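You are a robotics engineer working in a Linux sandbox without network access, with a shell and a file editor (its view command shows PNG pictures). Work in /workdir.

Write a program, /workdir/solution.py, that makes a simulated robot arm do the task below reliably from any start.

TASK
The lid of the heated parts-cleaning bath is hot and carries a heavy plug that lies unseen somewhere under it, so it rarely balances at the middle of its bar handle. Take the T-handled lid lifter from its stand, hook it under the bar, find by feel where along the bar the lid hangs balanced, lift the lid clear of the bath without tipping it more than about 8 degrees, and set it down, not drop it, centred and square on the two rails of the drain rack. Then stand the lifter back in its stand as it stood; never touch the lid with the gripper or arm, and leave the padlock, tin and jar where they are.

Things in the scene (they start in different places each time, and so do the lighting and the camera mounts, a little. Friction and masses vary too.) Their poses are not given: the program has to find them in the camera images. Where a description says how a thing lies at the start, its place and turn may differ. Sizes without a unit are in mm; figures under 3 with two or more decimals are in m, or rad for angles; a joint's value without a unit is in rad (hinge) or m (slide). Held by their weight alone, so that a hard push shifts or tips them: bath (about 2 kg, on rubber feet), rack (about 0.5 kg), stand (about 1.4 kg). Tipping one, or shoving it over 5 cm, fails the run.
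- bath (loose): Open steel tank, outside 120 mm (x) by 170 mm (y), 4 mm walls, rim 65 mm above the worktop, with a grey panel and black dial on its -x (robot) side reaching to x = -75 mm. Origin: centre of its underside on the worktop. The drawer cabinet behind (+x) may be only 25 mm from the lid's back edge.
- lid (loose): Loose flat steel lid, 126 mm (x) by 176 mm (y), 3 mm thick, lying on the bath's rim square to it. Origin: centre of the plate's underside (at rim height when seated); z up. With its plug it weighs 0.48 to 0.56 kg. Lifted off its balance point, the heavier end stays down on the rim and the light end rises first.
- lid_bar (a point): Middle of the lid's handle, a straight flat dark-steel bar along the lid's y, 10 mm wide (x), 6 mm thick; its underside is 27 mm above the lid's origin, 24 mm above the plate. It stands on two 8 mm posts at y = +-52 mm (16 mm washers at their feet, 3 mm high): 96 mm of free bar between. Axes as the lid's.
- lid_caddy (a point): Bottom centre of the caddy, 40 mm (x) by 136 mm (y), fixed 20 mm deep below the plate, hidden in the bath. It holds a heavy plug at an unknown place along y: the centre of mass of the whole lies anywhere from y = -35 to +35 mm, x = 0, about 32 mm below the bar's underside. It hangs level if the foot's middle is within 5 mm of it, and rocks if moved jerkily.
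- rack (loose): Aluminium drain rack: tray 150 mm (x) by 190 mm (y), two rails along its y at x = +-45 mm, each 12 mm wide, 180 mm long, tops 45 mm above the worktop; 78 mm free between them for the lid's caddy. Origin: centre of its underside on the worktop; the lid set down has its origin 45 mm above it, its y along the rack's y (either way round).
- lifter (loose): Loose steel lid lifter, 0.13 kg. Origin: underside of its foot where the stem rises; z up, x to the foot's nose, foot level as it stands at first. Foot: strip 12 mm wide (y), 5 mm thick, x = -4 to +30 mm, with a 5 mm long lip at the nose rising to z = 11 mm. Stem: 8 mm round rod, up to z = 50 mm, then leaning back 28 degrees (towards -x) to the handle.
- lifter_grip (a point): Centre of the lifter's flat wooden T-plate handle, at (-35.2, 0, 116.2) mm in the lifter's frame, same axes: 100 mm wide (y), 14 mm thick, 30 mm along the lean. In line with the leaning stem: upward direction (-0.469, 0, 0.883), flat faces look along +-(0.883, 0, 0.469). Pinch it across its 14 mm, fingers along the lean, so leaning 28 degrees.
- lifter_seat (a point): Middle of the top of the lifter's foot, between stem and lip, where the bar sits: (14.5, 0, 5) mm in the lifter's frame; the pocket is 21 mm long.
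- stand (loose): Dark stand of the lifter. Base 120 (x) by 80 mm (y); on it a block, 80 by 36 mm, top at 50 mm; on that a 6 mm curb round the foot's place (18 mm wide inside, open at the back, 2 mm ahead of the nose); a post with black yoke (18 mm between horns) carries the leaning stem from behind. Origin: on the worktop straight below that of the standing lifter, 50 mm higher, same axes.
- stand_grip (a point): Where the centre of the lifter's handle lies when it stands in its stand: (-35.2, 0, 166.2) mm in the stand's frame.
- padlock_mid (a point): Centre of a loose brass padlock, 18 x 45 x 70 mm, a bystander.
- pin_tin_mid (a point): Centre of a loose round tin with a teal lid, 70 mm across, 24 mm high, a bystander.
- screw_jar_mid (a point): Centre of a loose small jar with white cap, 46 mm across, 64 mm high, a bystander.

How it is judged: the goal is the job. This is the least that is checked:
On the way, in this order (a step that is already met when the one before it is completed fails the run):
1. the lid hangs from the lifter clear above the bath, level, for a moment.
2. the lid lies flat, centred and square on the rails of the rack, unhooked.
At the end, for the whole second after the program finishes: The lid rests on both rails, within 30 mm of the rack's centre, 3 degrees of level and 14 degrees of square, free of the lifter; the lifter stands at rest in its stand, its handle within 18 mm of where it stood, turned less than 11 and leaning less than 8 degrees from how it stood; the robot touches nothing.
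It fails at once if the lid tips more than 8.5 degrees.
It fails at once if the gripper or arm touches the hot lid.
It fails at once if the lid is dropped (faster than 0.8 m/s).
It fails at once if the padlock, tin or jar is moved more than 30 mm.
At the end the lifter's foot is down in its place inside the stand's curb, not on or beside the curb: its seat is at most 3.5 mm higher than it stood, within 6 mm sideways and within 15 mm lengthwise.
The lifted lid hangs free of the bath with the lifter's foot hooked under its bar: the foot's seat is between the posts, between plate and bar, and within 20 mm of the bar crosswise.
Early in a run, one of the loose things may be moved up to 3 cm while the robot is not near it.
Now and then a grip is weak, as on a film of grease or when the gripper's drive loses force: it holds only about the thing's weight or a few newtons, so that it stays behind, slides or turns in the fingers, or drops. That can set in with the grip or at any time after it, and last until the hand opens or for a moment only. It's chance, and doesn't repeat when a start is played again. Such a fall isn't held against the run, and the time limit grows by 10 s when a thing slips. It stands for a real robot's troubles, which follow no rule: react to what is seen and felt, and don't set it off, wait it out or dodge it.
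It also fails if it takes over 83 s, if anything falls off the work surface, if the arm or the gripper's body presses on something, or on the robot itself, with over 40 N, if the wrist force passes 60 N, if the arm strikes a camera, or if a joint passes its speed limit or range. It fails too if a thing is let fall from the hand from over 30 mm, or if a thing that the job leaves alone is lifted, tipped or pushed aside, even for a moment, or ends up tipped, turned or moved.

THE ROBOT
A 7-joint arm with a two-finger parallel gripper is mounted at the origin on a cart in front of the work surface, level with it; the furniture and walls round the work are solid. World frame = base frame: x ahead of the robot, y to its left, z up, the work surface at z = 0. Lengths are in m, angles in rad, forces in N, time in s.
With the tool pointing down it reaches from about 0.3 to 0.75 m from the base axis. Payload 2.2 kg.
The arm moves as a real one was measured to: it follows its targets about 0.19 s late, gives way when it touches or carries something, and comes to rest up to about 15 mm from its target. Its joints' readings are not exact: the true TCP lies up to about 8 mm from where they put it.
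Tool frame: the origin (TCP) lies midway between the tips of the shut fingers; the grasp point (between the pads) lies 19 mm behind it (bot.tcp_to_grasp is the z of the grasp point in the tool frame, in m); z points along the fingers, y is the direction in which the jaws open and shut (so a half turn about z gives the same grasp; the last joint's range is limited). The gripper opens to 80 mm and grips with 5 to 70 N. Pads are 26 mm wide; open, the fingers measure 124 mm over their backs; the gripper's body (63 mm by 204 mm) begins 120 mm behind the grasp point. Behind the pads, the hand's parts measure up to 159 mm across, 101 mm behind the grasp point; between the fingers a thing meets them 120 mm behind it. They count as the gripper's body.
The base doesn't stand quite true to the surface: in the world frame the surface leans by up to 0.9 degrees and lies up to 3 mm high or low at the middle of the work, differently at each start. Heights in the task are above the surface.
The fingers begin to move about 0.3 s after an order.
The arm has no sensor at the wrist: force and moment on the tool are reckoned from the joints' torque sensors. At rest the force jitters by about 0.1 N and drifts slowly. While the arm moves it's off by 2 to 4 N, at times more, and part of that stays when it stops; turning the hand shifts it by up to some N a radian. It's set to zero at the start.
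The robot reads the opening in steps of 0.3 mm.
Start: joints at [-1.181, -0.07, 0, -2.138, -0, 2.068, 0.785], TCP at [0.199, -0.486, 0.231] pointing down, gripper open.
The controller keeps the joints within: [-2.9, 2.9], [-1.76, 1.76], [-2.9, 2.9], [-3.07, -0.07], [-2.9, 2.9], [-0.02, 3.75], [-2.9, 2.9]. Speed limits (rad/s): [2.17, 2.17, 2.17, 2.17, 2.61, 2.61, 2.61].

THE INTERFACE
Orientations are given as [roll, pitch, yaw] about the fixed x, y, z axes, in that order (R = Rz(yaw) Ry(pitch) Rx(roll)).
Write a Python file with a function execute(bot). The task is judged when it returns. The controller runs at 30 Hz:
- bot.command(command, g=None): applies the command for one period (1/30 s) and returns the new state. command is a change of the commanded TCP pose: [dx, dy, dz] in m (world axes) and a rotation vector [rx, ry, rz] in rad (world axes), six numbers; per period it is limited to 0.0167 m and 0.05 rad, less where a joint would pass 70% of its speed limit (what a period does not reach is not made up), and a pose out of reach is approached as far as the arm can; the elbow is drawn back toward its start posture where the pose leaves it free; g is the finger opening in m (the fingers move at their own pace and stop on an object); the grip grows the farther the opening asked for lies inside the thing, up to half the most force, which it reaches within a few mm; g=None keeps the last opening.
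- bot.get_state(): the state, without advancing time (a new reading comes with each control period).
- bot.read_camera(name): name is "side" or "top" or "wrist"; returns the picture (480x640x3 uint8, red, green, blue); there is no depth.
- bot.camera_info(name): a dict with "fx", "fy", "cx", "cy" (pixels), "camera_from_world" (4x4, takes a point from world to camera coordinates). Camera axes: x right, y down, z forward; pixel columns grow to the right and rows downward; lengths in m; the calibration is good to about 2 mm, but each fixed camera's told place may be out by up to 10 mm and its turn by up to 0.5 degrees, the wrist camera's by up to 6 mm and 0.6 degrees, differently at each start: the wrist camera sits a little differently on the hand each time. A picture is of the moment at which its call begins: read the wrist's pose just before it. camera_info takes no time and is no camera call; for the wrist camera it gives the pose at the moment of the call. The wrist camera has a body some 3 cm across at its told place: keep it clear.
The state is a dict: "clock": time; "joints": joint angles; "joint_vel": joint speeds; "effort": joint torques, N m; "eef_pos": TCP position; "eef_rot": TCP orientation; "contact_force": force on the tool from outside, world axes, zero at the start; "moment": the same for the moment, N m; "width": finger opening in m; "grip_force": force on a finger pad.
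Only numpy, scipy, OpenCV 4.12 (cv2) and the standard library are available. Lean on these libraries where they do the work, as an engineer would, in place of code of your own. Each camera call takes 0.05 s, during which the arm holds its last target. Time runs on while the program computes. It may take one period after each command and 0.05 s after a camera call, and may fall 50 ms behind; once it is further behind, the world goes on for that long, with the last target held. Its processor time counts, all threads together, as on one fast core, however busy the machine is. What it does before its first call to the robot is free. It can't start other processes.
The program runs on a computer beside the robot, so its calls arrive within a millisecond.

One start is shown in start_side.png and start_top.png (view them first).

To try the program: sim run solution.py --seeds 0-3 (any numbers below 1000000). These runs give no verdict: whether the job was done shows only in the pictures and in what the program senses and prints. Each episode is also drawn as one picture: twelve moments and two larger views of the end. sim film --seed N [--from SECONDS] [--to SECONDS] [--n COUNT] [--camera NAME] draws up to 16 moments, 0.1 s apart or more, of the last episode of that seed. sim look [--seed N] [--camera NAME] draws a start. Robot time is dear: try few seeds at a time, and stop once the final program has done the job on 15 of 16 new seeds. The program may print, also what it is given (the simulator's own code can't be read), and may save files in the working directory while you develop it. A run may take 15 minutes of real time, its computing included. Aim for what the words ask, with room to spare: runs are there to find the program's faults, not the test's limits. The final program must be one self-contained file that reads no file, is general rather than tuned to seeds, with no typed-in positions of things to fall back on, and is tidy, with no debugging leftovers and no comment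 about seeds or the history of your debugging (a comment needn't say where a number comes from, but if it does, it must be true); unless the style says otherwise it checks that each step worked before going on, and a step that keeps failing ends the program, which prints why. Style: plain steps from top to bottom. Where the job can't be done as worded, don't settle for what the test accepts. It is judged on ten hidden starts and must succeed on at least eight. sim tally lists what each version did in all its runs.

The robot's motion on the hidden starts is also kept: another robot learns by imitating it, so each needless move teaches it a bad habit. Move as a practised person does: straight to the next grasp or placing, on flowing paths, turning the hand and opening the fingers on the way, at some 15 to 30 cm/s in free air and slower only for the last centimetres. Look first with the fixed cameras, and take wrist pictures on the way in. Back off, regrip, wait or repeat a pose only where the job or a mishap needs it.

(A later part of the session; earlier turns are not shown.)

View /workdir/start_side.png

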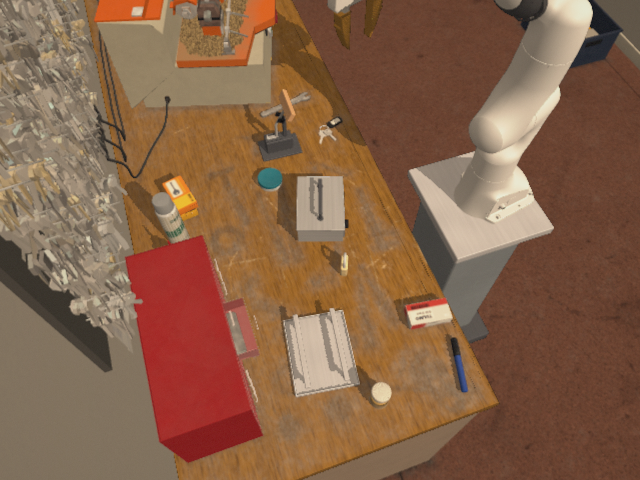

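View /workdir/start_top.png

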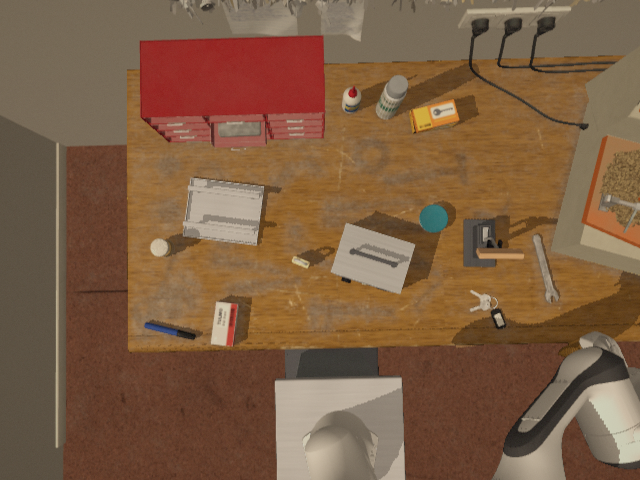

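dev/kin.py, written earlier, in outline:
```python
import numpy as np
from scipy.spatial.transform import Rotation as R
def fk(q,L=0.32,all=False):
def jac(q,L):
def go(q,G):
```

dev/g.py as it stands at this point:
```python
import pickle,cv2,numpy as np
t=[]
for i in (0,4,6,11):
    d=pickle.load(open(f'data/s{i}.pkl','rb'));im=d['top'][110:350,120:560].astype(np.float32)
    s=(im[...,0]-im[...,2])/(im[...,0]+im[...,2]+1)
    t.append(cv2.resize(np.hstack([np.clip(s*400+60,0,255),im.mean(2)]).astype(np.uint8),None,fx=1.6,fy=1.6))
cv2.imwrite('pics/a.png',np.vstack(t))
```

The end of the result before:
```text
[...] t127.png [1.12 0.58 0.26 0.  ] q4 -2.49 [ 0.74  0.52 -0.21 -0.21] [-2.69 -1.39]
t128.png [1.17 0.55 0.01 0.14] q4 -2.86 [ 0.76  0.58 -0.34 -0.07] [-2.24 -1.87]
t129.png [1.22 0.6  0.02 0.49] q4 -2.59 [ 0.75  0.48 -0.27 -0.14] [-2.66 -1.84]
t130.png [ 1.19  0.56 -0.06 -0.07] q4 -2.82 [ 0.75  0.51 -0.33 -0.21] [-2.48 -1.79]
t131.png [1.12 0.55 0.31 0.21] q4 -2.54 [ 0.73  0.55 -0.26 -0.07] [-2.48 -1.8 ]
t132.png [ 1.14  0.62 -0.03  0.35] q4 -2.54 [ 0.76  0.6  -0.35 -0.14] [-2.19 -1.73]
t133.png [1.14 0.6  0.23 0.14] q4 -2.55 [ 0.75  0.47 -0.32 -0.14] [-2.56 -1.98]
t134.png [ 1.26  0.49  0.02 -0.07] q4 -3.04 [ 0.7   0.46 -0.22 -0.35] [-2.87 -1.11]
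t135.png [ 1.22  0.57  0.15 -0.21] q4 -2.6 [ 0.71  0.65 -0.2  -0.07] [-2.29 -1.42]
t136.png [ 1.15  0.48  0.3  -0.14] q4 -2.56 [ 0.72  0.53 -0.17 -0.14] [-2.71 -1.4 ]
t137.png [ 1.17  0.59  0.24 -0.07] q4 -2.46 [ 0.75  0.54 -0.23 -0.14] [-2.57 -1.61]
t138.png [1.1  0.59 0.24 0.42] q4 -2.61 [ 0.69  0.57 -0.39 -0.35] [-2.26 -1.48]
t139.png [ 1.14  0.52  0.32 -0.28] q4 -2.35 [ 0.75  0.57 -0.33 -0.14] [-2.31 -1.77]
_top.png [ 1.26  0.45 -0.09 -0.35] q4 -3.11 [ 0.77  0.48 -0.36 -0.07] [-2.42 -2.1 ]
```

```bash
cd /workdir; python3 - <<'E'
import sys;sys.path.insert(0,'dev')
import kin,numpy as np
for q4 in(-3.07,-3.04,-3.02,-3.0):
    T,Ts=kin.fk(np.array([0,-.7,0,q4,0,2.8,0]),.3123,True);print(q4,np.linalg.norm(Ts[5][:3,3]-[0,0,.333]))
E
cat > solution.py <<'E'
"""Move the hot lid from the cleaning bath to the drain rack with the lid lifter.

execute(), at the end of the file, lists the steps. Poses are 4x4 matrices in metres; sizes of
things and places within them are written in mm, as in the task.
"""
import cv2
import numpy as np
from scipy.spatial.transform import Rotation

cv2.setNumThreads(1)
inv = np.linalg.inv
MM = 1e-3
DEG = np.pi / 180
PERIOD = 1 / 30


class GiveUp(Exception):
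    """A step keeps failing; the text says which."""


class Slipped(Exception):
    """The lifter has moved in the fingers, or the grip has gone weak."""


# ------------------------------------------------------------------ poses

def pose(shift=(0, 0, 0), turn=(0, 0, 0)):
    T = np.eye(4)
    T[:3, :3] = Rotation.from_rotvec(turn).as_matrix()
    T[:3, 3] = shift
    return T


def offset(x=0, y=0, z=0, rx=0, ry=0, rz=0):
    """A pose given in mm and degrees."""
    return pose(np.array([x, y, z]) * MM, np.array([rx, ry, rz]) * DEG)


def gap(A, B):
    """The shift and turn, in world axes, that take pose B to pose A."""
    return np.r_[A[:3, 3] - B[:3, 3], Rotation.from_matrix(A[:3, :3] @ B[:3, :3].T).as_rotvec()]


def nudged(T, step):
    moved = pose(turn=step[3:]) @ T
    moved[:3, 3] = T[:3, 3] + step[:3]
    return moved


def within(frame, T):
    """Pose T as seen from frame, in mm and degrees."""
    return gap(inv(frame) @ T, np.eye(4)) / np.repeat((MM, DEG), 3)


def apply(T, points):
    return points @ T[:3, :3].T + T[:3, 3]


# ------------------------------------------------------------------ the things

HANDLE = offset(-35.2, 0, 116.2, ry=-28)    # in the lifter's frame; z runs up the lean
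# The tool on the handle. The wrist camera is then on the lifter's left, which keeps the last joint
# well inside its range all over the bench.
PINCH = HANDLE @ np.array([[0, 1, 0, 0], [1, 0, 0, 0], [0, 0, -1, -0.0189], [0, 0, 0, 1]])
STAND_HEIGHT, RIM_HEIGHT, RAIL_HEIGHT = 50, 65, 45
LIFTER_WEIGHT, LID_WEIGHT = 1.3, 5.1

# Places of the lifter's origin in the lid's frame.
X_CLEAR = -44       # nose in front of the bar
X_HOOKED = -14.5    # seat under the bar
Z_PASS = 9.5        # foot and lip midway between plate and bar
Z_SLACK = 16        # seat just free of the bar
Z_TOUCH = 22        # seat against the bar
Z_TRAVEL = 60       # foot above the bar and the bystanders

# Ranges of tint, (red - blue) / (red + blue), which shadows leave nearly unchanged.
METAL, BEECH, FINGER = (-1, 0.22), (0.2, 0.5), (0.6, 1)
# How much a step in brightness counts at an edge: (if the inside is brighter, if it is darker).
HUE_ONLY, EITHER, BRIGHT, DARK = (0, 0), (0.3, 0.3), (0.6, 0), (0, 0.6)


def edge(a, b, inside, count, tint, contrast, frame=np.eye(4)):
    """Sample points on the edge a-b. Columns: point, direction, a point inside, tint, contrast."""
    a, b, inside = apply(frame, np.array([a, b, inside]) * MM)
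    points = a + np.outer((np.arange(count) + 0.5) / count, b - a)
    return np.c_[points, np.tile(np.r_[(b - a) / np.linalg.norm(b - a), inside, tint, contrast], (count, 1))]


def rectangle(half_x, half_y, z, count, contrast, frame=np.eye(4)):
    corners = [(half_x, half_y, z), (-half_x, half_y, z), (-half_x, -half_y, z), (half_x, -half_y, z)]
    return np.vstack([edge(corners[i - 1], corners[i], (0, 0, z), count, METAL, contrast, frame) for i in range(4)])


def finger_edges(width):
    """Tip and far side of each finger's inner face, in the tool frame."""
    edges = []
    for side in (-1, 1):
        y = side * width / MM / 2
        inside = (0, y + side * 9, -20)
        edges += [edge((-11, y, 0), (11, y, 0), inside, 14, FINGER, EITHER),
                  edge((-13, y, -4), (-13, y, -75), inside, 20, FINGER, EITHER)]
    return np.vstack(edges)


def box(xs, ys, zs):
    return np.array([(x, y, z) for x in xs for y in ys for z in zs]) * MM


def finger_hull(width, side):
    y = width / MM / 2
    outline = ((y - 1, 2), (y + 4, 2), (y + 38, -90), (y + 60, -120), (y - 1, -120))
    return np.array([(x, side * across, z) for x in (-15, 15) for across, z in outline]) * MM


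LID_EDGES = np.vstack([rectangle(63, 88, 3, 28, BRIGHT),
                       edge((5, -54, 33), (5, 54, 33), (0, 0, 33), 24, METAL, DARK),
                       edge((-5, -54, 27), (-5, 54, 27), (0, 0, 33), 24, METAL, DARK),
                       edge((-4, 56, 33), (4, 56, 33), (0, 0, 33), 4, METAL, DARK)])
RACK_EDGES = rectangle(75, 95, 6, 24, HUE_ONLY)
# The stand is located by the pose that the lifter has in it.
BASE = offset(-4, 0, -STAND_HEIGHT)
BASE_EDGES = rectangle(60, 40, 4, 20, HUE_ONLY, BASE)
HANDLE_EDGES = np.vstack([edge((-7, -46, 12), (-7, 46, 12), (0, 0, 12), 20, BEECH, EITHER, HANDLE),
                          edge((7, -46, 12), (7, 46, 12), (0, 0, 12), 20, BEECH, EITHER, HANDLE),
                          edge((-3, -50, 15), (3, -50, 15), (0, 0, 15), 8, BEECH, HUE_ONLY, HANDLE),
                          edge((-3, 50, -15), (3, 50, -15), (0, 0, 15), 8, BEECH, HUE_ONLY, HANDLE)])
HANDLE_TOP_END = edge((-3, 50, 15), (3, 50, 15), (0, 0, 15), 8, BEECH, BRIGHT, HANDLE)
LIFTER_HULLS = (apply(HANDLE, box((-7, 7), (-50, 50), (-15, 15))),
                box((-4, 30), (-6, 6), (0, 11)), box((-4, 4), (-4, 4), (0, 55)))


# ------------------------------------------------------------------ seeing

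def tint_of(rgb):
    return (rgb[..., 0] - rgb[..., 2]) / (rgb[..., 0] + rgb[..., 2] + 1)


def sample(image, pixels, outside=0):
    return cv2.remap(image, pixels.astype(np.float32), None, cv2.INTER_LINEAR, borderValue=outside)


class View:
    """One picture, in which models made of edges can be located."""

    def __init__(self, bot, camera, mount=np.eye(4)):
        info = bot.camera_info(camera)
        self.rgb = bot.read_camera(camera).astype(np.float32)
        self.lens = np.array([[info["fx"], 0, info["cx"]], [0, info["fy"], info["cy"]], [0, 0, 1]])
        self.from_world = mount @ np.array(info["camera_from_world"])
        self.hidden = np.zeros(self.rgb.shape[:2], np.uint8)

    def project(self, points):
        p = apply(self.from_world, points) @ self.lens.T
        return p[..., :2] / p[..., 2:]

    def hide(self, T, corners):
        """Ignore from now on what lies in or behind a convex body."""
        hull = cv2.convexHull(np.rint(self.project(apply(T, corners))).astype(np.int32))
        cv2.fillConvexPoly(self.hidden, hull, 255)
        cv2.polylines(self.hidden, [hull], True, 255, 5)

    def profiles(self, model, T, reach):
        """For each model point: the outward normal in the picture, how much each half pixel along
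        it (from -reach to reach) looks like that edge, and whether the point is in sight."""
        at = self.project(apply(T, model[:, :3]))
        along = self.project(apply(T, model[:, :3] + MM * model[:, 3:6])) - at
        along /= np.linalg.norm(along, axis=1, keepdims=True)
        out = along[:, ::-1] * (1, -1)
        out *= np.sign(((at - self.project(apply(T, model[:, 6:9]))) * out).sum(1, keepdims=True))
        line = at[:, None] + np.arange(-reach - 2, reach + 2.1, 0.5)[None, :, None] * out[:, None]
        rgb = sum(sample(self.rgb, line + k * along[:, None]) for k in (-1.5, 0, 1.5)) / 3
        inner, outer = rgb[:, 2:-6], rgb[:, 6:-2]
        grey = rgb.mean(2)
        level = cv2.blur(grey, (17, 1))[:, 4:-4] + 10
        hue = np.abs(outer[..., 0] * inner[..., 2] - outer[..., 2] * inner[..., 0]) / level ** 2
        drop = (grey[:, 2:-6] - grey[:, 6:-2]) / level
        strength = hue + np.maximum(model[:, 11:12] * drop, -model[:, 12:13] * drop)
        tint = tint_of(rgb[:, :-8])
        strength *= np.clip(1 + np.minimum(tint - model[:, 9:10], model[:, 10:11] - tint) / 0.08, 0, 1)
        seen = sample(self.hidden, line, 255) == 0
        seen = seen[:, 2:-6] & seen[:, 6:-2]
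        return out, strength * seen, seen[:, 2 * reach]

    def sensitivity(self, model, T, out):
        """Pixels that each model point moves outward per mm or degree of the model's own axes."""
        points = model[:, :3]
        moves = [np.broadcast_to(MM * e, points.shape) for e in np.eye(3)]
        moves += [DEG * np.cross(e, points) for e in np.eye(3)]
        moved = self.project(apply(T, points + 0.01 * np.array(moves)))
        return 100 * ((moved - self.project(apply(T, points))) * out).sum(2).T

    def search(self, model, T, **ranges):
        """The best pose on a grid about T; each keyword is an axis of offset(): (span, step)."""
        axes = [ranges.get(name, (0, 1)) for name in ("x", "y", "z", "rx", "ry", "rz")]
        grid = np.meshgrid(*[np.arange(-(span // step), span // step + 1) * step for span, step in axes])
        grid = np.stack(grid, -1).reshape(-1, 6).astype(np.float32)
        shifts = grid @ self.sensitivity(model, T, self.profiles(model, T, 1)[0]).T.astype(np.float32)
        reach = int(np.abs(shifts).max()) + 2
        strength = self.profiles(model, T, reach)[1].astype(np.float32)
        votes = cv2.blur(cv2.dilate(strength / (strength + 0.2), np.ones((1, 3))), (5, 1))
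        index = (2 * (shifts + reach) + 0.5).astype(np.int32) + np.arange(len(model), dtype=np.int32) * votes.shape[1]
        return T @ offset(*grid[votes.take(index).sum(1).argmax()])

    def fit(self, model, T, slack, prior=None):
        """Refine T by robust least squares, tied to prior by slack (mm and degrees per axis).
        Returns the pose and the share of the edges in sight that agree with it."""
        prior = T if prior is None else prior
        rows = np.arange(len(model))
        tie = np.diag(0.25 / np.square(slack))
        for reach in (4, 3, 2):
            out, strength, seen = self.profiles(model, T, reach)
            steps = np.arange(-reach, reach + 0.1, 0.5)
            k = 1 + np.argmax((strength * (1 - 0.4 * (steps / reach) ** 2))[:, 1:-1], axis=1)
            before, peak, after = strength[rows, k - 1], strength[rows, k], strength[rows, k + 1]
            found = steps[k] + np.clip((after - before) / np.maximum(2 * peak - before - after, 1e-6) / 4, -0.5, 0.5)
            trust = np.clip(peak / 0.1 - 0.3, 0, 1) * seen
            J = self.sensitivity(model, T, out)
            pull = tie @ within(T, prior)
            x = np.zeros(6)
            for scale in np.geomspace(reach, max(0.8, reach / 3), 5):
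                weight = trust / (1 + ((found - J @ x) / scale) ** 2) ** 2
                x = np.linalg.solve(J.T @ (weight[:, None] * J) + tie, J.T @ (weight * found) + pull)
            T = T @ offset(*x)
        agree = (trust > 0.3) & (np.abs(found - J @ x) < 1)
        return T, agree.sum() / max(seen.sum(), 0.4 * len(model))

    def locate(self, model, guess, span, height_slack=0.1, tilt_slack=0.01):
        """Find a thing that stands on the bench within span (mm) of guess."""
        T = guess
        if span > 10:
            T = self.search(model, T, x=(span, 3), y=(span, 3), rz=(6, 3))
        T = self.search(model, T, x=(6, 1.5), y=(6, 1.5), z=(min(height_slack, 10), 2), rz=(2, 1))
        return self.fit(model, T, (20, 20, height_slack, tilt_slack, tilt_slack, 10))


CELL = 0.008
PLAN = np.array([[CELL, 0, 0.25], [0, CELL, -0.6]])     # cell -> x, y; covers the arm's reach
PLAN_SIZE = (72, 150)
PLAN_TURNS = np.arange(-60, 61, 8)


def contrast_kernels(size, border):
    """For each turn: the mean over a rectangle (mm) less the mean over a border round it."""
    v, u = np.mgrid[-18:19, -18:19] * CELL / MM
    kernels = []
    for turn in PLAN_TURNS * DEG:
        along = np.abs([u * np.cos(turn) + v * np.sin(turn), v * np.cos(turn) - u * np.sin(turn)])
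        inner, outer = (np.clip((np.reshape(s, (2, 1, 1)) / 2 - along) * MM / CELL + 0.5, 0, 1).prod(0)
                        for s in (size, np.add(size, border)))
        kernels.append((inner / inner.sum() - (outer - inner) / (outer - inner).sum()).astype(np.float32))
    return kernels


LID_KERNELS = contrast_kernels((126, 176), 24)
BAR_KERNELS = contrast_kernels((12, 104), (48, 0))
RACK_KERNELS = contrast_kernels((150, 190), 24)
BASE_KERNELS = contrast_kernels((120, 80), 24)


def plan_of(view, image, height):
    """The picture as a map of the level plane at a height in mm."""
    to_pixel = view.lens @ view.from_world[:3] @ np.vstack([PLAN, (0, 0, height * MM), (0, 0, 1)])
    return cv2.warpPerspective(cv2.blur(image, (3, 3)), to_pixel, PLAN_SIZE,
                               flags=cv2.INTER_LINEAR | cv2.WARP_INVERSE_MAP)


def responses(plan, kernels):
    return np.array([cv2.filter2D(plan, -1, kernel) for kernel in kernels])


def best_place(scores, height):
    turn, row, column = np.unravel_index(scores.argmax(), scores.shape)
    return offset(*(PLAN @ (column, row, 1) / MM), height, rz=PLAN_TURNS[turn])


def survey(view):
    """Find lid, rack and stand, three grey rectangles on the wood, in the top picture."""
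    def confirmed(name, model, guess):
        T, agreement = view.locate(model, guess, 12)
        if agreement < 0.4:
            raise GiveUp(f"the {name} is not to be found in the top picture")
        return T

    metal = np.clip((0.27 - tint_of(view.rgb)) / 0.1, 0, 1)
    darkness = -np.log(cv2.cvtColor(view.rgb, cv2.COLOR_RGB2GRAY) + 5)
    bar = np.clip(responses(plan_of(view, darkness, RIM_HEIGHT + 30), BAR_KERNELS), 0, 0.4)
    plate = responses(plan_of(view, metal, RIM_HEIGHT), LID_KERNELS)
    lid = confirmed("lid", LID_EDGES, best_place(plate + bar, RIM_HEIGHT))
    view.hide(lid, box((-63, 63), (-88, 88), (-RIM_HEIGHT, 3)))
    tray = responses(plan_of(view, metal * (view.hidden == 0), 6), RACK_KERNELS)
    rack = confirmed("rack", RACK_EDGES, best_place(tray, 0))
    view.hide(rack, box((-75, 75), (-95, 95), (0, 10)))
    base = responses(plan_of(view, metal * (view.hidden == 0), 6), BASE_KERNELS)
    stand = confirmed("stand", BASE_EDGES, best_place(base, 0) @ inv(BASE))
    return lid, rack, stand


# ------------------------------------------------------------------ moving

# Links (a, d, twist) of the arm, and its springs and joint friction as fitted to recorded motion.
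LINKS = ((0, 0.333, 0), (0, 0, -90), (0, 0.316, 90), (0.0825, 0, 90),
         (-0.0825, 0.384, -90), (0, 0, 90), (0.088, 0.107, 90))
JOINT_SPRING = np.diag([40, 30, 50, 25, 35, 25, 10])
FLANGE_SPRING = np.diag([400, 400, 400, 15, 15, 15])
FRICTION = np.array([0.55, 0.9, 0.45, 0.72, 0.8, 0.6, 0.36])
DELAYS = np.array([0.11, 0.155, 0.205, 0.25])   # the arm follows the mean of its aims this long ago
TURN_SPEED = 1.25


def jacobians(joints, *points):
    """Jacobians of the flange and of the given points of the hand."""
    T, axes, origins = np.eye(4), [], []
    for (a, d, twist), q in zip(LINKS, joints):
        c, s, ct, st = np.cos(q), np.sin(q), np.cos(twist * DEG), np.sin(twist * DEG)
        T = T @ [[c, -s, 0, a], [s * ct, c * ct, -st, -d * st], [s * st, c * st, ct, d * ct], [0, 0, 0, 1]]
        axes.append(T[:3, 2])
        origins.append(T[:3, 3])
    return [np.c_[np.cross(axes, p - np.array(origins)), axes].T for p in (origins[-1], *points)]


def elbow_has_room(tool):
    """Whether the wrist stays far enough from the shoulder for the elbow's range."""
    reach = apply(tool, np.array([0, 0, -0.312])) - (0, 0, 0.333)
    axial = reach @ tool[:3, 2]
    return np.hypot(axial, np.sqrt(reach @ reach - axial ** 2) - 0.088) > 0.217


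class Arm:
    """Flowing tool motion, corrected for the arm's friction and sag."""

    def __init__(self, bot):
        self.bot = bot
        self.forces = []
        self.read(bot.get_state())
        self.aim = self.tool.copy()
        self.queue = np.zeros((30, 6))      # steps of the aim that are yet to be made
        self.trail = [np.r_[self.state["clock"], np.zeros(6)]]
        self.integral, self.trim, self.rub = np.zeros(6), np.zeros(6), np.zeros(7)
        self.opening = None
        self.load = self.borne = 0.0        # weight to bear at the hook, and its smoothed value

    def read(self, state):
        self.state = state
        self.tool = pose(state["eef_pos"], Rotation.from_euler("xyz", state["eef_rot"]).as_rotvec())
        self.forces = self.forces[-30:] + [-state["contact_force"][2]]

    def felt_weight(self, periods=4):
        return np.mean(self.forces[-periods:])

    def tick(self):
        """One control period: the next step of the aim, plus feedback and feed-forward."""
        if self.bot.get_state()["clock"] > self.state["clock"]:
            self.read(self.bot.get_state())
        step = self.queue[0]
        self.queue = np.vstack([self.queue[1:], np.zeros(6)])
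        trail = np.array(self.trail)
        past = np.array([np.interp(self.state["clock"] - DELAYS, trail[:, 0], axis) for axis in trail.T[1:]])
        error = gap(self.aim, self.tool) - (trail[-1, 1:] - past.mean(1))
        flange, J, hook = jacobians(self.state["joints"], self.tool[:3, 3], apply(self.tool, np.array([0, -0.01, 0.1])))
        speeds = self.state["joint_vel"]
        error_rate = (past[:, 0] - past[:, -1]) / np.ptp(DELAYS) - J @ speeds
        self.integral += 2.6 * PERIOD * error
        feedback = self.integral + np.repeat((0.7, 0.3), 3) * error + 0.075 * error_rate

        wanted = speeds + np.linalg.pinv(J) @ (step / PERIOD + 3.3 * error - J @ speeds)
        self.rub += 0.33 * (np.tanh(wanted / 0.009) - self.rub)
        self.borne += 0.25 * (self.load - self.borne)
        torque = FRICTION * self.rub + hook[2] * self.borne
        feed_forward = J @ np.linalg.solve(JOINT_SPRING + flange.T @ FLANGE_SPRING @ flange, torque)

        change = feedback + feed_forward - self.trim
        change /= max(1, np.linalg.norm(change[:3]) / 0.004, np.linalg.norm(change[3:]) / 0.012)
        self.trim += change
        self.aim = nudged(self.aim, step)
        self.read(self.bot.command(step + change, self.opening))
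        now, travel = self.state["clock"], trail[-1, 1:]
        self.trail = self.trail[-30:] + [np.r_[now - 0.99 * PERIOD, travel], np.r_[now, travel + step]]

    def glide(self, goal, speed, ramp=0.35, until=lambda: False):
        """Head straight for goal. Each step is spread over ramp seconds, so this returns while the
        arm is still under way, and the next glide rounds the corner."""
        window = np.hanning(round(ramp / PERIOD) + 2)[1:-1] ** 0.5
        while not until():
            way = gap(goal, nudged(self.aim, self.queue.sum(0)))
            if way[5] < -2:     # the last joint's range allows a big turn only to the left
                way[3:] *= 1 - 2 * np.pi / np.linalg.norm(way[3:])
            periods = np.ceil(max(np.linalg.norm(way[:3]) / speed, np.linalg.norm(way[3:]) / TURN_SPEED) / PERIOD)
            self.queue[:len(window)] += np.outer(window / window.sum(), way / max(periods, 1))
            self.tick()
            if periods <= 1:
                break

    def wait(self, until, patience):
        """Let the motion run on until the condition holds; False if it doesn't in time."""
        for _ in range(round(patience / PERIOD)):
            if until():
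                return True
            self.tick()
        return until()

    def arrive(self, tolerance=1.5, patience=1.0):
        def there():
            return np.linalg.norm(gap(nudged(self.aim, self.queue.sum(0)), self.tool)[:3]) < tolerance * MM
        return self.wait(there, patience)

    def halt(self):
        self.queue[:] = 0


class Robot(Arm):
    """The arm with its wrist camera and the lifter in its hand."""

    def __init__(self, bot):
        super().__init__(bot)
        self.mount = np.eye(4)
        self.camera_from_tool = np.array(bot.camera_info("wrist")["camera_from_world"]) @ self.tool
        self.held = None        # the lifter's pose in the tool frame
        self.handle_seen = None     # the same as the camera last made it out

    def look(self):
        """A wrist picture with the fingers masked, and the tool's pose at that moment."""
        view = View(self.bot, "wrist", self.mount)
        tool = inv(view.from_world) @ self.mount @ self.camera_from_tool
        if self.held is None:
            self.hide_hand(view, tool)
        return view, tool

    def hide_hand(self, view, tool):
        for side in (-1, 1):
            view.hide(tool, finger_hull(self.state["width"], side))
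        if self.held is not None:
            for hull in LIFTER_HULLS:
                view.hide(tool @ self.held, hull)

    def handle_in_hand(self, view, tool, guess):
        """The lifter's pose in the tool frame, from its handle. The pads leave it three freedoms."""
        model = np.vstack([HANDLE_EDGES, HANDLE_TOP_END])
        model[:, :3], model[:, 6:9] = apply(inv(PINCH), model[:, :3]), apply(inv(PINCH), model[:, 6:9])
        model[:, 3:6] = model[:, 3:6] @ PINCH[:3, :3]
        prior = tool @ guess @ PINCH
        T = view.search(model, prior, x=(6, 1), z=(26, 1), ry=(12, 3))
        T, agreement = view.fit(model, T, (5, 0.3, 10, 0.1, 3, 0.3), prior)
        return inv(tool) @ T @ inv(PINCH), agreement

    def look_past_lifter(self):
        """A wrist picture with hand and lifter masked, the lifter's pose, and whether it slipped."""
        view, tool = self.look()
        if self.state["width"] < 6 * MM:
            raise GiveUp("the lifter has fallen out of the hand")
        seen, agreement = self.handle_in_hand(view, tool, self.handle_seen)
        slip = within(self.handle_seen @ PINCH, seen @ PINCH)
        slipped = agreement > 0.5 and (np.linalg.norm(slip[:3]) > 2.5 or abs(slip[4]) > 3)
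        DBG('slip', slip, agreement)
        if slipped:
            self.held = seen @ inv(self.handle_seen) @ self.held
            self.handle_seen = seen
        self.hide_hand(view, tool)
        return view, tool @ self.held, slipped or self.state["grip_force"] < 20

    def look_with_sound_grip(self):
        view, lifter, slipped = self.look_past_lifter()
        if slipped:
            raise Slipped
        return view, lifter

    def lifter_in(self, frame):
        return within(frame, self.tool @ self.held)

    def carry(self, lifter, speed, most_pitch=10, **options):
        """Glide so as to bring the lifter to a pose. Close to the base, where the elbow would meet
        its limit, the lifter dips its nose about the seat."""
        for pitch in np.arange(0, most_pitch + 0.1, 0.5):
            tool = lifter @ offset(14.5, 0, 5, ry=pitch) @ offset(-14.5, 0, -5) @ inv(self.held)
            if elbow_has_room(tool):
                break
        self.glide(tool, speed, **options)

    def travel(self, lifter, speed, **options):
        """Carry across the bench, bending the way clear of the base and of the bench's back."""
        start = nudged(self.aim, self.queue.sum(0)) @ self.held
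        via = nudged(start, gap(lifter, start) / 2)
        nearest = np.sqrt(max(0.48 ** 2 - via[1, 3] ** 2, 0))
        via[0, 3] = np.clip(via[0, 3], nearest, max(0.6, via[0, 3] - 0.03))
        self.carry(via, speed, **options)
        self.carry(lifter, speed, **options)


# ------------------------------------------------------------------ the steps

def calibrate_wrist_camera(robot):
    """The fingers show how the wrist camera really sits on the hand."""
    view = View(robot.bot, "wrist")
    model = finger_edges(robot.state["width"])
    T = view.search(model, robot.tool, x=(7, 1), y=(7, 0.7), z=(7, 1.4))
    T, agreement = view.fit(model, T, (4, 4, 4, 0.3, 0.3, 0.3), robot.tool)
    DBG('mount', within(robot.tool, T), agreement)
    if agreement < 0.5:
        raise GiveUp("the fingers are not to be made out in the wrist picture")
    robot.mount = view.from_world @ T @ inv(robot.tool) @ inv(view.from_world)


def see_standing_lifter(robot, stand, span):
    """The poses of the lifter and of the stand's base, or None if they can't be made out."""
    view, _ = robot.look()
    guess = view.search(np.vstack([HANDLE_EDGES, BASE_EDGES]), stand, x=(span, 2), y=(span, 3), rz=(3, 3))
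    lifter, agreement = view.locate(HANDLE_EDGES, guess, 10, height_slack=10)
    view.hide(lifter, LIFTER_HULLS[0])
    base, base_agreement = view.locate(BASE_EDGES, lifter, 10, height_slack=10)
    DBG('standing', within(np.eye(4), lifter), agreement, within(lifter, base), base_agreement)
    return (lifter, base) if agreement > 0.6 and base_agreement > 0.35 else None


def reach_for_lifter(robot, stand, from_afar):
    """Bring the open fingers round the handle. Returns the poses of lifter and base."""
    if from_afar:
        robot.glide(stand @ PINCH @ offset(z=-110), 0.25)
        robot.glide(stand @ PINCH @ offset(z=-75), 0.15)
    for span, stop, speed in ((45, -25, 0.12), (8, 0, 0.06)):
        seen = see_standing_lifter(robot, stand, span)
        if seen is None:
            robot.arrive()
            seen = see_standing_lifter(robot, stand, 45)
        if seen is None:
            raise GiveUp("the lifter is not to be seen in its stand")
        stand = seen[0]
        robot.opening = 0.045
        robot.glide(stand @ PINCH @ offset(z=stop), speed)
    robot.arrive(2)
    seen = see_standing_lifter(robot, stand, 4) or seen
    robot.glide(seen[0] @ PINCH, 0.03)
    return seen


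def grip_lifter(robot, stand):
    """Shut the fingers and note how the lifter lies in them. False if the grip is not sound."""
    robot.opening = 0.0
    robot.wait(lambda: robot.state["grip_force"] > 30, 1.3)
    x, _, z, _, ry, _ = within(robot.tool, stand @ PINCH)
    robot.held = offset(x, 0, z, ry=ry) @ inv(PINCH)
    view, tool = robot.look()
    robot.handle_seen, agreement = robot.handle_in_hand(view, tool, robot.held)
    DBG('grip', within(robot.tool, stand @ PINCH), within(tool, tool @ robot.handle_seen @ PINCH), agreement)
    return agreement > 0.5 and 0.008 < robot.state["width"] < 0.018 and robot.state["grip_force"] > 20


def let_go(robot):
    """Open the fingers and draw them back along the handle."""
    robot.opening = 0.045
    robot.load = 0
    robot.held = None
    if not robot.wait(lambda: robot.state["width"] > 0.024, 1.5):
        raise GiveUp("the fingers don't open")
    robot.glide(robot.aim @ offset(z=-60), 0.15)


def take_lifter(robot, stand, from_afar):
    """Draw the lifter out of its stand. Returns the poses that it and the base had."""
    for _ in range(4):
        stand, base = reach_for_lifter(robot, stand, from_afar)
        from_afar = False
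        if grip_lifter(robot, stand):
            robot.load = LIFTER_WEIGHT
            robot.carry(stand @ offset(z=30), 0.1)
            robot.carry(stand @ offset(18, 0, 75), 0.15, until=lambda: robot.lifter_in(stand)[2] > 8)
            if not robot.look_past_lifter()[2]:
                robot.carry(stand @ offset(18, 0, 75), 0.15)
                return stand, base
            robot.halt()
            robot.arrive()
            if robot.state["width"] > 6 * MM:
                robot.look_past_lifter()
                lower_into_stand(robot, stand)
        print("the grip on the lifter is not sound; gripping again")
        let_go(robot)
    raise GiveUp("the lifter can't be gripped")


def see_resting_lid(robot, lid, span):
    """Find the lid where it rests, with a second look if the first fails."""
    for span in (span, 45):
        view, _ = robot.look_with_sound_grip()
        found, agreement = view.locate(LID_EDGES, lid, span, height_slack=10, tilt_slack=0.4)
        DBG('lid', within(np.eye(4), found), agreement)
        if agreement > 0.5:
            return found
        robot.arrive()
    raise GiveUp("the lid is not to be made out in the wrist picture")


def hook_lid(robot, lid, y):
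    """Slide the foot under the bar at y. Returns the lid's pose."""
    robot.travel(lid @ offset(X_CLEAR - 10, y, Z_TRAVEL), 0.28)
    lid = see_resting_lid(robot, lid, 45)
    robot.carry(lid @ offset(X_CLEAR - 6, y, 35), 0.1)
    for _ in range(3):
        lid = see_resting_lid(robot, lid, 8)
        robot.carry(lid @ offset(X_CLEAR, y, Z_PASS), 0.07)
        robot.wait(lambda: robot.lifter_in(lid)[2] < Z_PASS + 4, 1)
        lid = see_resting_lid(robot, lid, 8)
        robot.carry(lid @ offset(X_CLEAR + 2, y, Z_PASS), 0.05)
        robot.carry(lid @ offset(X_HOOKED, y, Z_PASS), 0.05)
        robot.arrive(3)
        lid = see_resting_lid(robot, lid, 8)
        x, _, z = robot.lifter_in(lid)[:3]
        DBG('hooked', robot.lifter_in(lid))
        if abs(x - X_HOOKED) < 5 and abs(z - Z_PASS) < 6:
            return lid
        print("the foot has not gone under the bar; hooking again")
        robot.carry(lid @ offset(X_CLEAR, y, Z_PASS), 0.05)
    raise GiveUp("the foot doesn't go under the bar")


def see_raised_lid(view, guess):
    """The pose of the lid on the hook, tipped along its bar or not, or None."""
    T = view.search(LID_EDGES, guess, x=(4, 1), y=(3, 1.5), z=(6, 1), rx=(6, 1))
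    T, agreement = view.fit(LID_EDGES, T, (2, 2, 5, 4, 0.7, 1.5), guess)
    DBG('raised', within(guess, T), agreement)
    return T if agreement > 0.45 else None


def trial_lift(robot, lid, y, touch, weight):
    """Raise the bar by a few mm at y; touch is the foot's height at which it meets the bar.
    Returns the foot's true y, the bar's rise, the lid's tilt, the weight felt and touch as found."""
    top = touch + 4.5
    place = lid @ offset(X_HOOKED, y, 0)
    robot.carry(place @ offset(z=touch - 4), 0.03, 3)
    robot.carry(place @ offset(z=top), 0.015, 3, until=lambda: within(lid, robot.aim @ robot.held)[2] > touch - 0.5)
    unloaded = robot.felt_weight()
    robot.load = LIFTER_WEIGHT + weight
    for _ in range(3):
        robot.carry(place @ offset(z=top), 0.015, 3)
        robot.wait(lambda: robot.lifter_in(lid)[2] > top - 0.7, 1.5)
        view, lifter = robot.look_with_sound_grip()
        raised = see_raised_lid(view, lid @ offset(z=3))
        if raised is None:
            continue
        foot_y = within(raised, lifter)[1]
        rise = within(lid, raised @ offset(y=foot_y))[2]
        tilt = within(lid, raised)[3]
        DBG('trial', within(lid, lifter), rise, tilt, robot.felt_weight() - unloaded)
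        if rise > 3:
            return foot_y, rise, tilt, robot.felt_weight() - unloaded, within(lid, lifter)[2] - rise
        top += min(4.5 - rise, 3)
    raise GiveUp("the lid doesn't rise with the lifter")


def slacken(robot, lid, z):
    """Lower the foot from under the resting lid's bar to height z."""
    y = robot.lifter_in(lid)[1]
    goal = lid @ offset(X_HOOKED, y, z)
    robot.carry(goal, 0.03, 5, until=lambda: within(lid, robot.aim @ robot.held)[2] < Z_TOUCH + 1)
    robot.load = LIFTER_WEIGHT
    robot.carry(goal, 0.03, 5)
    robot.wait(lambda: robot.lifter_in(lid)[2] < z + 3, 1.5)


class Balance:
    """What is known of where along the bar the lid's centre of mass lies."""

    def __init__(self):
        self.places = np.arange(-36, 36.1, 0.5)
        self.odds = np.ones_like(self.places)

    def best_guess(self):
        return self.places[np.searchsorted(np.cumsum(self.odds), self.odds.sum() / 2)]

    def lever(self, y):
        """For each place: the heavy side (+1 or -1), the overhang past the foot's edge, the
        distance from that edge to the rim on that side, and the weight that the foot then bears."""
        side = np.where(self.places > y, 1, -1)
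        overhang = np.maximum(np.abs(self.places - y) - 6, 0)
        span = 85 - side * y - 6
        return side, overhang, span, LID_WEIGHT * (1 - overhang / span)

    def likely_weight(self, y):
        return np.average(self.lever(y)[3], weights=self.odds)

    def learn(self, y, rise, tilt, weight):
        """The tilt tells on which side the centre of mass lies, the weight felt roughly how far."""
        side, overhang, span, borne = self.lever(y)
        expected = -side * np.minimum(np.arctan(overhang / 32), rise / span) / DEG
        self.odds *= (np.exp(-0.5 * ((tilt - expected) / 0.8) ** 2) + 0.002) / (1 + ((weight - borne) / 1.0) ** 2)


def find_balance(robot, lid, balance):
    """Try places along the bar until the lid comes up level. Returns its resting pose."""
    touch = Z_TOUCH
    for _ in range(7):
        y = balance.best_guess()
        robot.carry(lid @ offset(X_HOOKED, y, min(robot.lifter_in(lid)[2], touch - 6)), 0.06, 3)
        y, rise, tilt, weight, touch = trial_lift(robot, lid, y, touch, 0.8 * balance.likely_weight(y))
        balance.learn(y, rise, tilt, weight)
        low_end = rise - abs(tilt) * DEG * (85 + np.sign(tilt) * y)
        print(f"at y = {y:+.0f} mm: {weight:.1f} N, tilt {tilt:+.1f} degrees, low end up {low_end:.1f} mm")
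        if abs(tilt) < 2 and low_end > rise / 2:
            return lid
        touch = np.clip(touch, Z_TOUCH - 3, Z_TOUCH + 3)
        slacken(robot, lid, touch - 6)
        lid = see_resting_lid(robot, lid, 8)
    raise GiveUp("no place is found where the lid hangs level")


def lift_clear(robot, lid):
    """Raise the balanced lid out of the bath. Returns its pose in the lifter's frame."""
    x, y = robot.lifter_in(lid)[:2]
    robot.carry(lid @ offset(x, y, Z_TOUCH + 45), 0.08, 3, ramp=0.5)
    robot.arrive(3)
    for _ in range(2):
        view, lifter = robot.look_with_sound_grip()
        hanging = see_raised_lid(view, lifter @ offset(-x, -y, -Z_TOUCH))
        if hanging is not None:
            return inv(lifter) @ hanging
    raise GiveUp("the lid is not seen hanging from the lifter")


def find_landing(robot, rack, lid, hanging):
    """Where to set the lid down. The top camera sees the rack as it stands now and the lid on the
    hook, whose pose the wrist camera has given; that cancels the top camera's own error."""
    view = View(robot.bot, "top")
    hanging = robot.tool @ robot.held @ hanging
    hanging_top, agreement = view.locate(LID_EDGES, hanging, 27)
    error = gap(hanging, hanging_top)[:3] * (agreement > 0.3)
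    rack, rack_agreement = view.locate(RACK_EDGES, rack, 39)
    DBG('landing', error / MM, agreement, within(np.eye(4), rack), rack_agreement)
    if rack_agreement < 0.35:
        raise GiveUp("the rack is no longer to be seen")
    landing = pose(error) @ rack
    landing[2, 3] = lid[2, 3] + (RAIL_HEIGHT - RIM_HEIGHT) * MM
    return landing


def set_down(robot, landing, hanging):
    """Carry the lid over the rack and lower it until the rails take its weight. Returns its pose."""
    x, y, z = within(hanging, np.eye(4))[:3]
    place = landing @ offset(x, y, z)
    robot.travel(place @ offset(z=RIM_HEIGHT + 45 - RAIL_HEIGHT), 0.2, most_pitch=2, ramp=0.9)
    robot.carry(place @ offset(z=14), 0.08, 3, ramp=0.7)
    robot.carry(place @ offset(z=-22), 0.025, 3, ramp=0.5, until=lambda: robot.lifter_in(place)[2] < 16)
    loaded = robot.felt_weight(6)

    def landed():
        return robot.felt_weight(3) < loaded - 2.5

    robot.carry(place @ offset(z=-22), 0.025, 3, until=landed)
    if not robot.wait(landed, 0.8):
        raise GiveUp("the rails are not felt under the lid")
    robot.halt()
    robot.load = LIFTER_WEIGHT
    DBG('landed', robot.lifter_in(place))
    return place @ offset(*robot.lifter_in(place)[:3]) @ offset(-x, -y, -z)


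def unhook(robot, lid):
    """Lower the foot, draw it out from under the bar and raise it. Returns the lid's pose."""
    for _ in range(3):
        slacken(robot, lid, Z_PASS)
        view, _, _ = robot.look_past_lifter()
        found, agreement = view.locate(LID_EDGES, lid, 8, height_slack=5, tilt_slack=0.4)
        DBG('unhook', within(lid, found), agreement)
        lid = found if agreement > 0.5 else lid
        y = robot.lifter_in(lid)[1]
        robot.carry(lid @ offset(X_HOOKED, y, Z_PASS), 0.03)
        robot.wait(lambda: abs(robot.lifter_in(lid)[2] - Z_PASS) < 3, 1)
        robot.carry(lid @ offset(X_CLEAR - 4, y, Z_PASS), 0.06)
        robot.wait(lambda: robot.lifter_in(lid)[0] < X_CLEAR + 6, 1)
        view, lifter, _ = robot.look_past_lifter()
        found, agreement = view.locate(LID_EDGES, lid, 24, height_slack=5, tilt_slack=0.4)
        DBG('unhooked', within(lid, found), agreement)
        lid = found if agreement > 0.5 else lid
        if within(lid, lifter)[0] < X_CLEAR + 10:
            rise = RIM_HEIGHT + Z_TRAVEL - lid[2, 3] / MM
            robot.carry(lid @ offset(X_CLEAR - 8, y, rise), 0.18)
            return lid
        print("the foot is still under the bar; unhooking again")
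    raise GiveUp("the lifter doesn't come free of the lid")


def see_stand(robot, stand, base, span):
    """The poses of the empty stand and its base, brought up to date."""
    view, _, _ = robot.look_past_lifter()
    found, agreement = view.locate(BASE_EDGES, base, span, height_slack=3)
    DBG('stand', within(base, found), agreement)
    return (found @ inv(base) @ stand, found) if agreement > 0.5 else (stand, base)


def lower_into_stand(robot, stand):
    """Lower the foot inside the curb; if it lands on the curb, try a little to one side."""
    for x, y in ((0, 0), (-1, 2.5), (-1, -2.5), (-2, 5), (-2, -5)):
        if robot.lifter_in(stand)[2] > 2.5:
            robot.carry(stand @ offset(x - 1, y, 10), 0.05)
            robot.wait(lambda: abs(robot.lifter_in(stand)[1] - y) < 1.2, 0.8)
        robot.carry(stand @ offset(x - 0.5, y, -1.5), 0.025)
        down = robot.wait(lambda: robot.lifter_in(stand)[2] < 1.5, 0.8)
        DBG('seat', robot.lifter_in(stand))
        if down or robot.lifter_in(stand)[2] < 3:
            return
        print("the foot has landed on the curb; lowering it again")
    raise GiveUp("the foot doesn't go down inside the stand's curb")


def return_lifter(robot, stand, base):
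    """Stand the lifter back in its stand and let go. Returns the stand's pose."""
    robot.travel(stand @ offset(20, 0, 75), 0.28)
    robot.carry(stand @ offset(14, 0, 45), 0.1)
    stand, base = see_stand(robot, stand, base, 39)
    robot.carry(stand @ offset(3, 0, 20), 0.07)
    stand, base = see_stand(robot, stand, base, 8)
    lower_into_stand(robot, stand)
    let_go(robot)
    return stand


def check_lifter_stands(robot, stand):
    """See that the handle is where it was; if not, seat the lifter afresh."""
    for _ in range(2):
        robot.arrive(3)
        seen = see_standing_lifter(robot, stand, 16)
        if seen is None:
            raise GiveUp("the lifter is not seen back in its stand")
        error = within(stand @ HANDLE, seen[0] @ HANDLE)
        DBG('final', error)
        if np.linalg.norm(error[:3]) < 8:
            return
    raise GiveUp("the lifter doesn't stand as it stood")


def do_job(bot):
    robot = Robot(bot)
    lid, rack, stand = survey(View(bot, "top"))
    DBG('survey', within(np.eye(4), lid), within(np.eye(4), rack), within(np.eye(4), stand))
    calibrate_wrist_camera(robot)
    balance = Balance()

    for attempt in range(3):
        stand, base = take_lifter(robot, stand, from_afar=attempt == 0)
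        try:
            lid = hook_lid(robot, lid, balance.best_guess())
            lid = find_balance(robot, lid, balance)
            hanging = lift_clear(robot, lid)
            break
        except Slipped:
            print("the lifter has slipped; taking it back to its stand for a fresh grip")
            unhook(robot, lid)
            stand = return_lifter(robot, stand, base)
    else:
        raise GiveUp("the lifter keeps slipping")

    landing = find_landing(robot, rack, lid, hanging)
    lid = set_down(robot, landing, hanging)
    unhook(robot, lid)
    stand = return_lifter(robot, stand, base)
    check_lifter_stands(robot, stand)


def execute(bot):
    try:
        do_job(bot)
        print("done: the lid is on the rack and the lifter in its stand")
    except GiveUp as reason:
        print("stopped:", reason)
E
cp solution.py dev/work.py
cat > dev/rec.py <<'E'

import time as _t
_BOT=[None]
def DBG(*a):
    with np.printoptions(precision=1,suppress=True,linewidth=200):
        print('%.1f'%(_BOT[0].get_state()['clock'] if _BOT[0] else 0),'p%d'%(len(_BOT[0].pics)-1 if _BOT[0] else 0),*[round(float(x),2) if isinstance(x,(float,np.floating)) else x for x in a])
class Rec:
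    def __init__(s,b): s.b=b;s.log=[];s.pics=[];s.tcp_to_grasp=b.tcp_to_grasp;s.arm=None;s.fits=[]
    def get_state(s): return s.b.get_state()
    def camera_info(s,n): return s.b.camera_info(n)
    def command(s,c,g=None):
        st=s.b.command(c,g);s.log.append((s.arm.aim.copy() if s.arm else None,st,np.array(c)));return st
    def read_camera(s,n):
        st=s.b.get_state();i=s.b.camera_info(n);im=s.b.read_camera(n);s.pics.append((n,st,i,im,[]));return im
_execute=execute
_ai=Arm.__init__
def _init(s,bot): _ai(s,bot);bot.arm=s
Arm.__init__=_init
_fit=View.fit
def _f(s,model,T,*a,**k):
    r=_fit(s,model,T,*a,**k)
    if _BOT[0]:
        at=s.project(apply(r[0],model[:,:3]));_BOT[0].pics[-1][4].append((at,sample(s.hidden,at[None],255)[0],r[0],s.from_world))
    return r
View.fit=_f
def execute(bot):
    import pickle,traceback,glob,sys
    r=Rec(bot);_BOT[0]=r
    try: _execute(r)
    except Exception: traceback.print_exc(file=sys.stdout)
    r.read_camera('top');r.read_camera('side')
    f=f'/workdir/data/run{TAG}_{int(abs(r.pics[0][2]["camera_from_world"][0][3])*1e7)%10000}.pkl'
    print('saved',f,'t=%.1f'%bot.get_state()['clock'],'q4min %.2f'%min(l[1]['joints'][3] for l in r.log));pickle.dump((r.log,r.pics),open(f,'wb'))
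E
cat > dev/go.sh <<'E'
#!/bin/bash
cd /workdir; (cat dev/work.py; echo "TAG='$1'"; cat dev/rec.py) > dev/try.py; sim run dev/try.py --seeds $2
E
chmod +x dev/go.sh
cat > dev/ts.py <<'E'
exec(open('dev/work.py').read())
import pickle,glob,time
np.set_printoptions(precision=1,suppress=True,linewidth=200)
def DBG(*a):pass
class B:
    def __init__(s,d):s.d=d
    def camera_info(s,n):return s.d[n+'_info']
    def read_camera(s,n):return s.d[n]
Q=[];_f=View.fit
def f(s,*a,**k):
    r=_f(s,*a,**k);Q.append(round(r[1],2));return r
View.fit=f;tiles=[]
for fn in sorted(glob.glob('data/s*.pkl'))+sorted(glob.glob('data/w_*')):
    d=pickle.load(open(fn,'rb'));Q.clear();t=time.process_time();v=View(B(d),'top')
    try:r=survey(v)
    except GiveUp as e:print(fn,e,Q);continue
    print(fn,*[within(np.eye(4),T)[[0,1,5]] for T in r],np.array(Q)*100,round(time.process_time()-t,3))
    im=d['top'][...,::-1].copy()
    for T,m,c in zip(r,(LID_EDGES,RACK_EDGES,BASE_EDGES),((0,255,0),(255,0,0),(0,255,255))):
        for p in v.project(apply(T,m[:,:3])):cv2.circle(im,tuple(np.rint(p).astype(int)),1,c,-1)
    tiles.append(cv2.resize(im[130:310,140:560],None,fx=.7,fy=.7,interpolation=cv2.INTER_AREA))
while len(tiles)%6:tiles.append(tiles[0]*0)
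cv2.imwrite('pics/a.png',np.vstack([np.hstack(tiles[i:i+6]) for i in range(0,len(tiles),6)]))
E
python3 dev/ts.py
```

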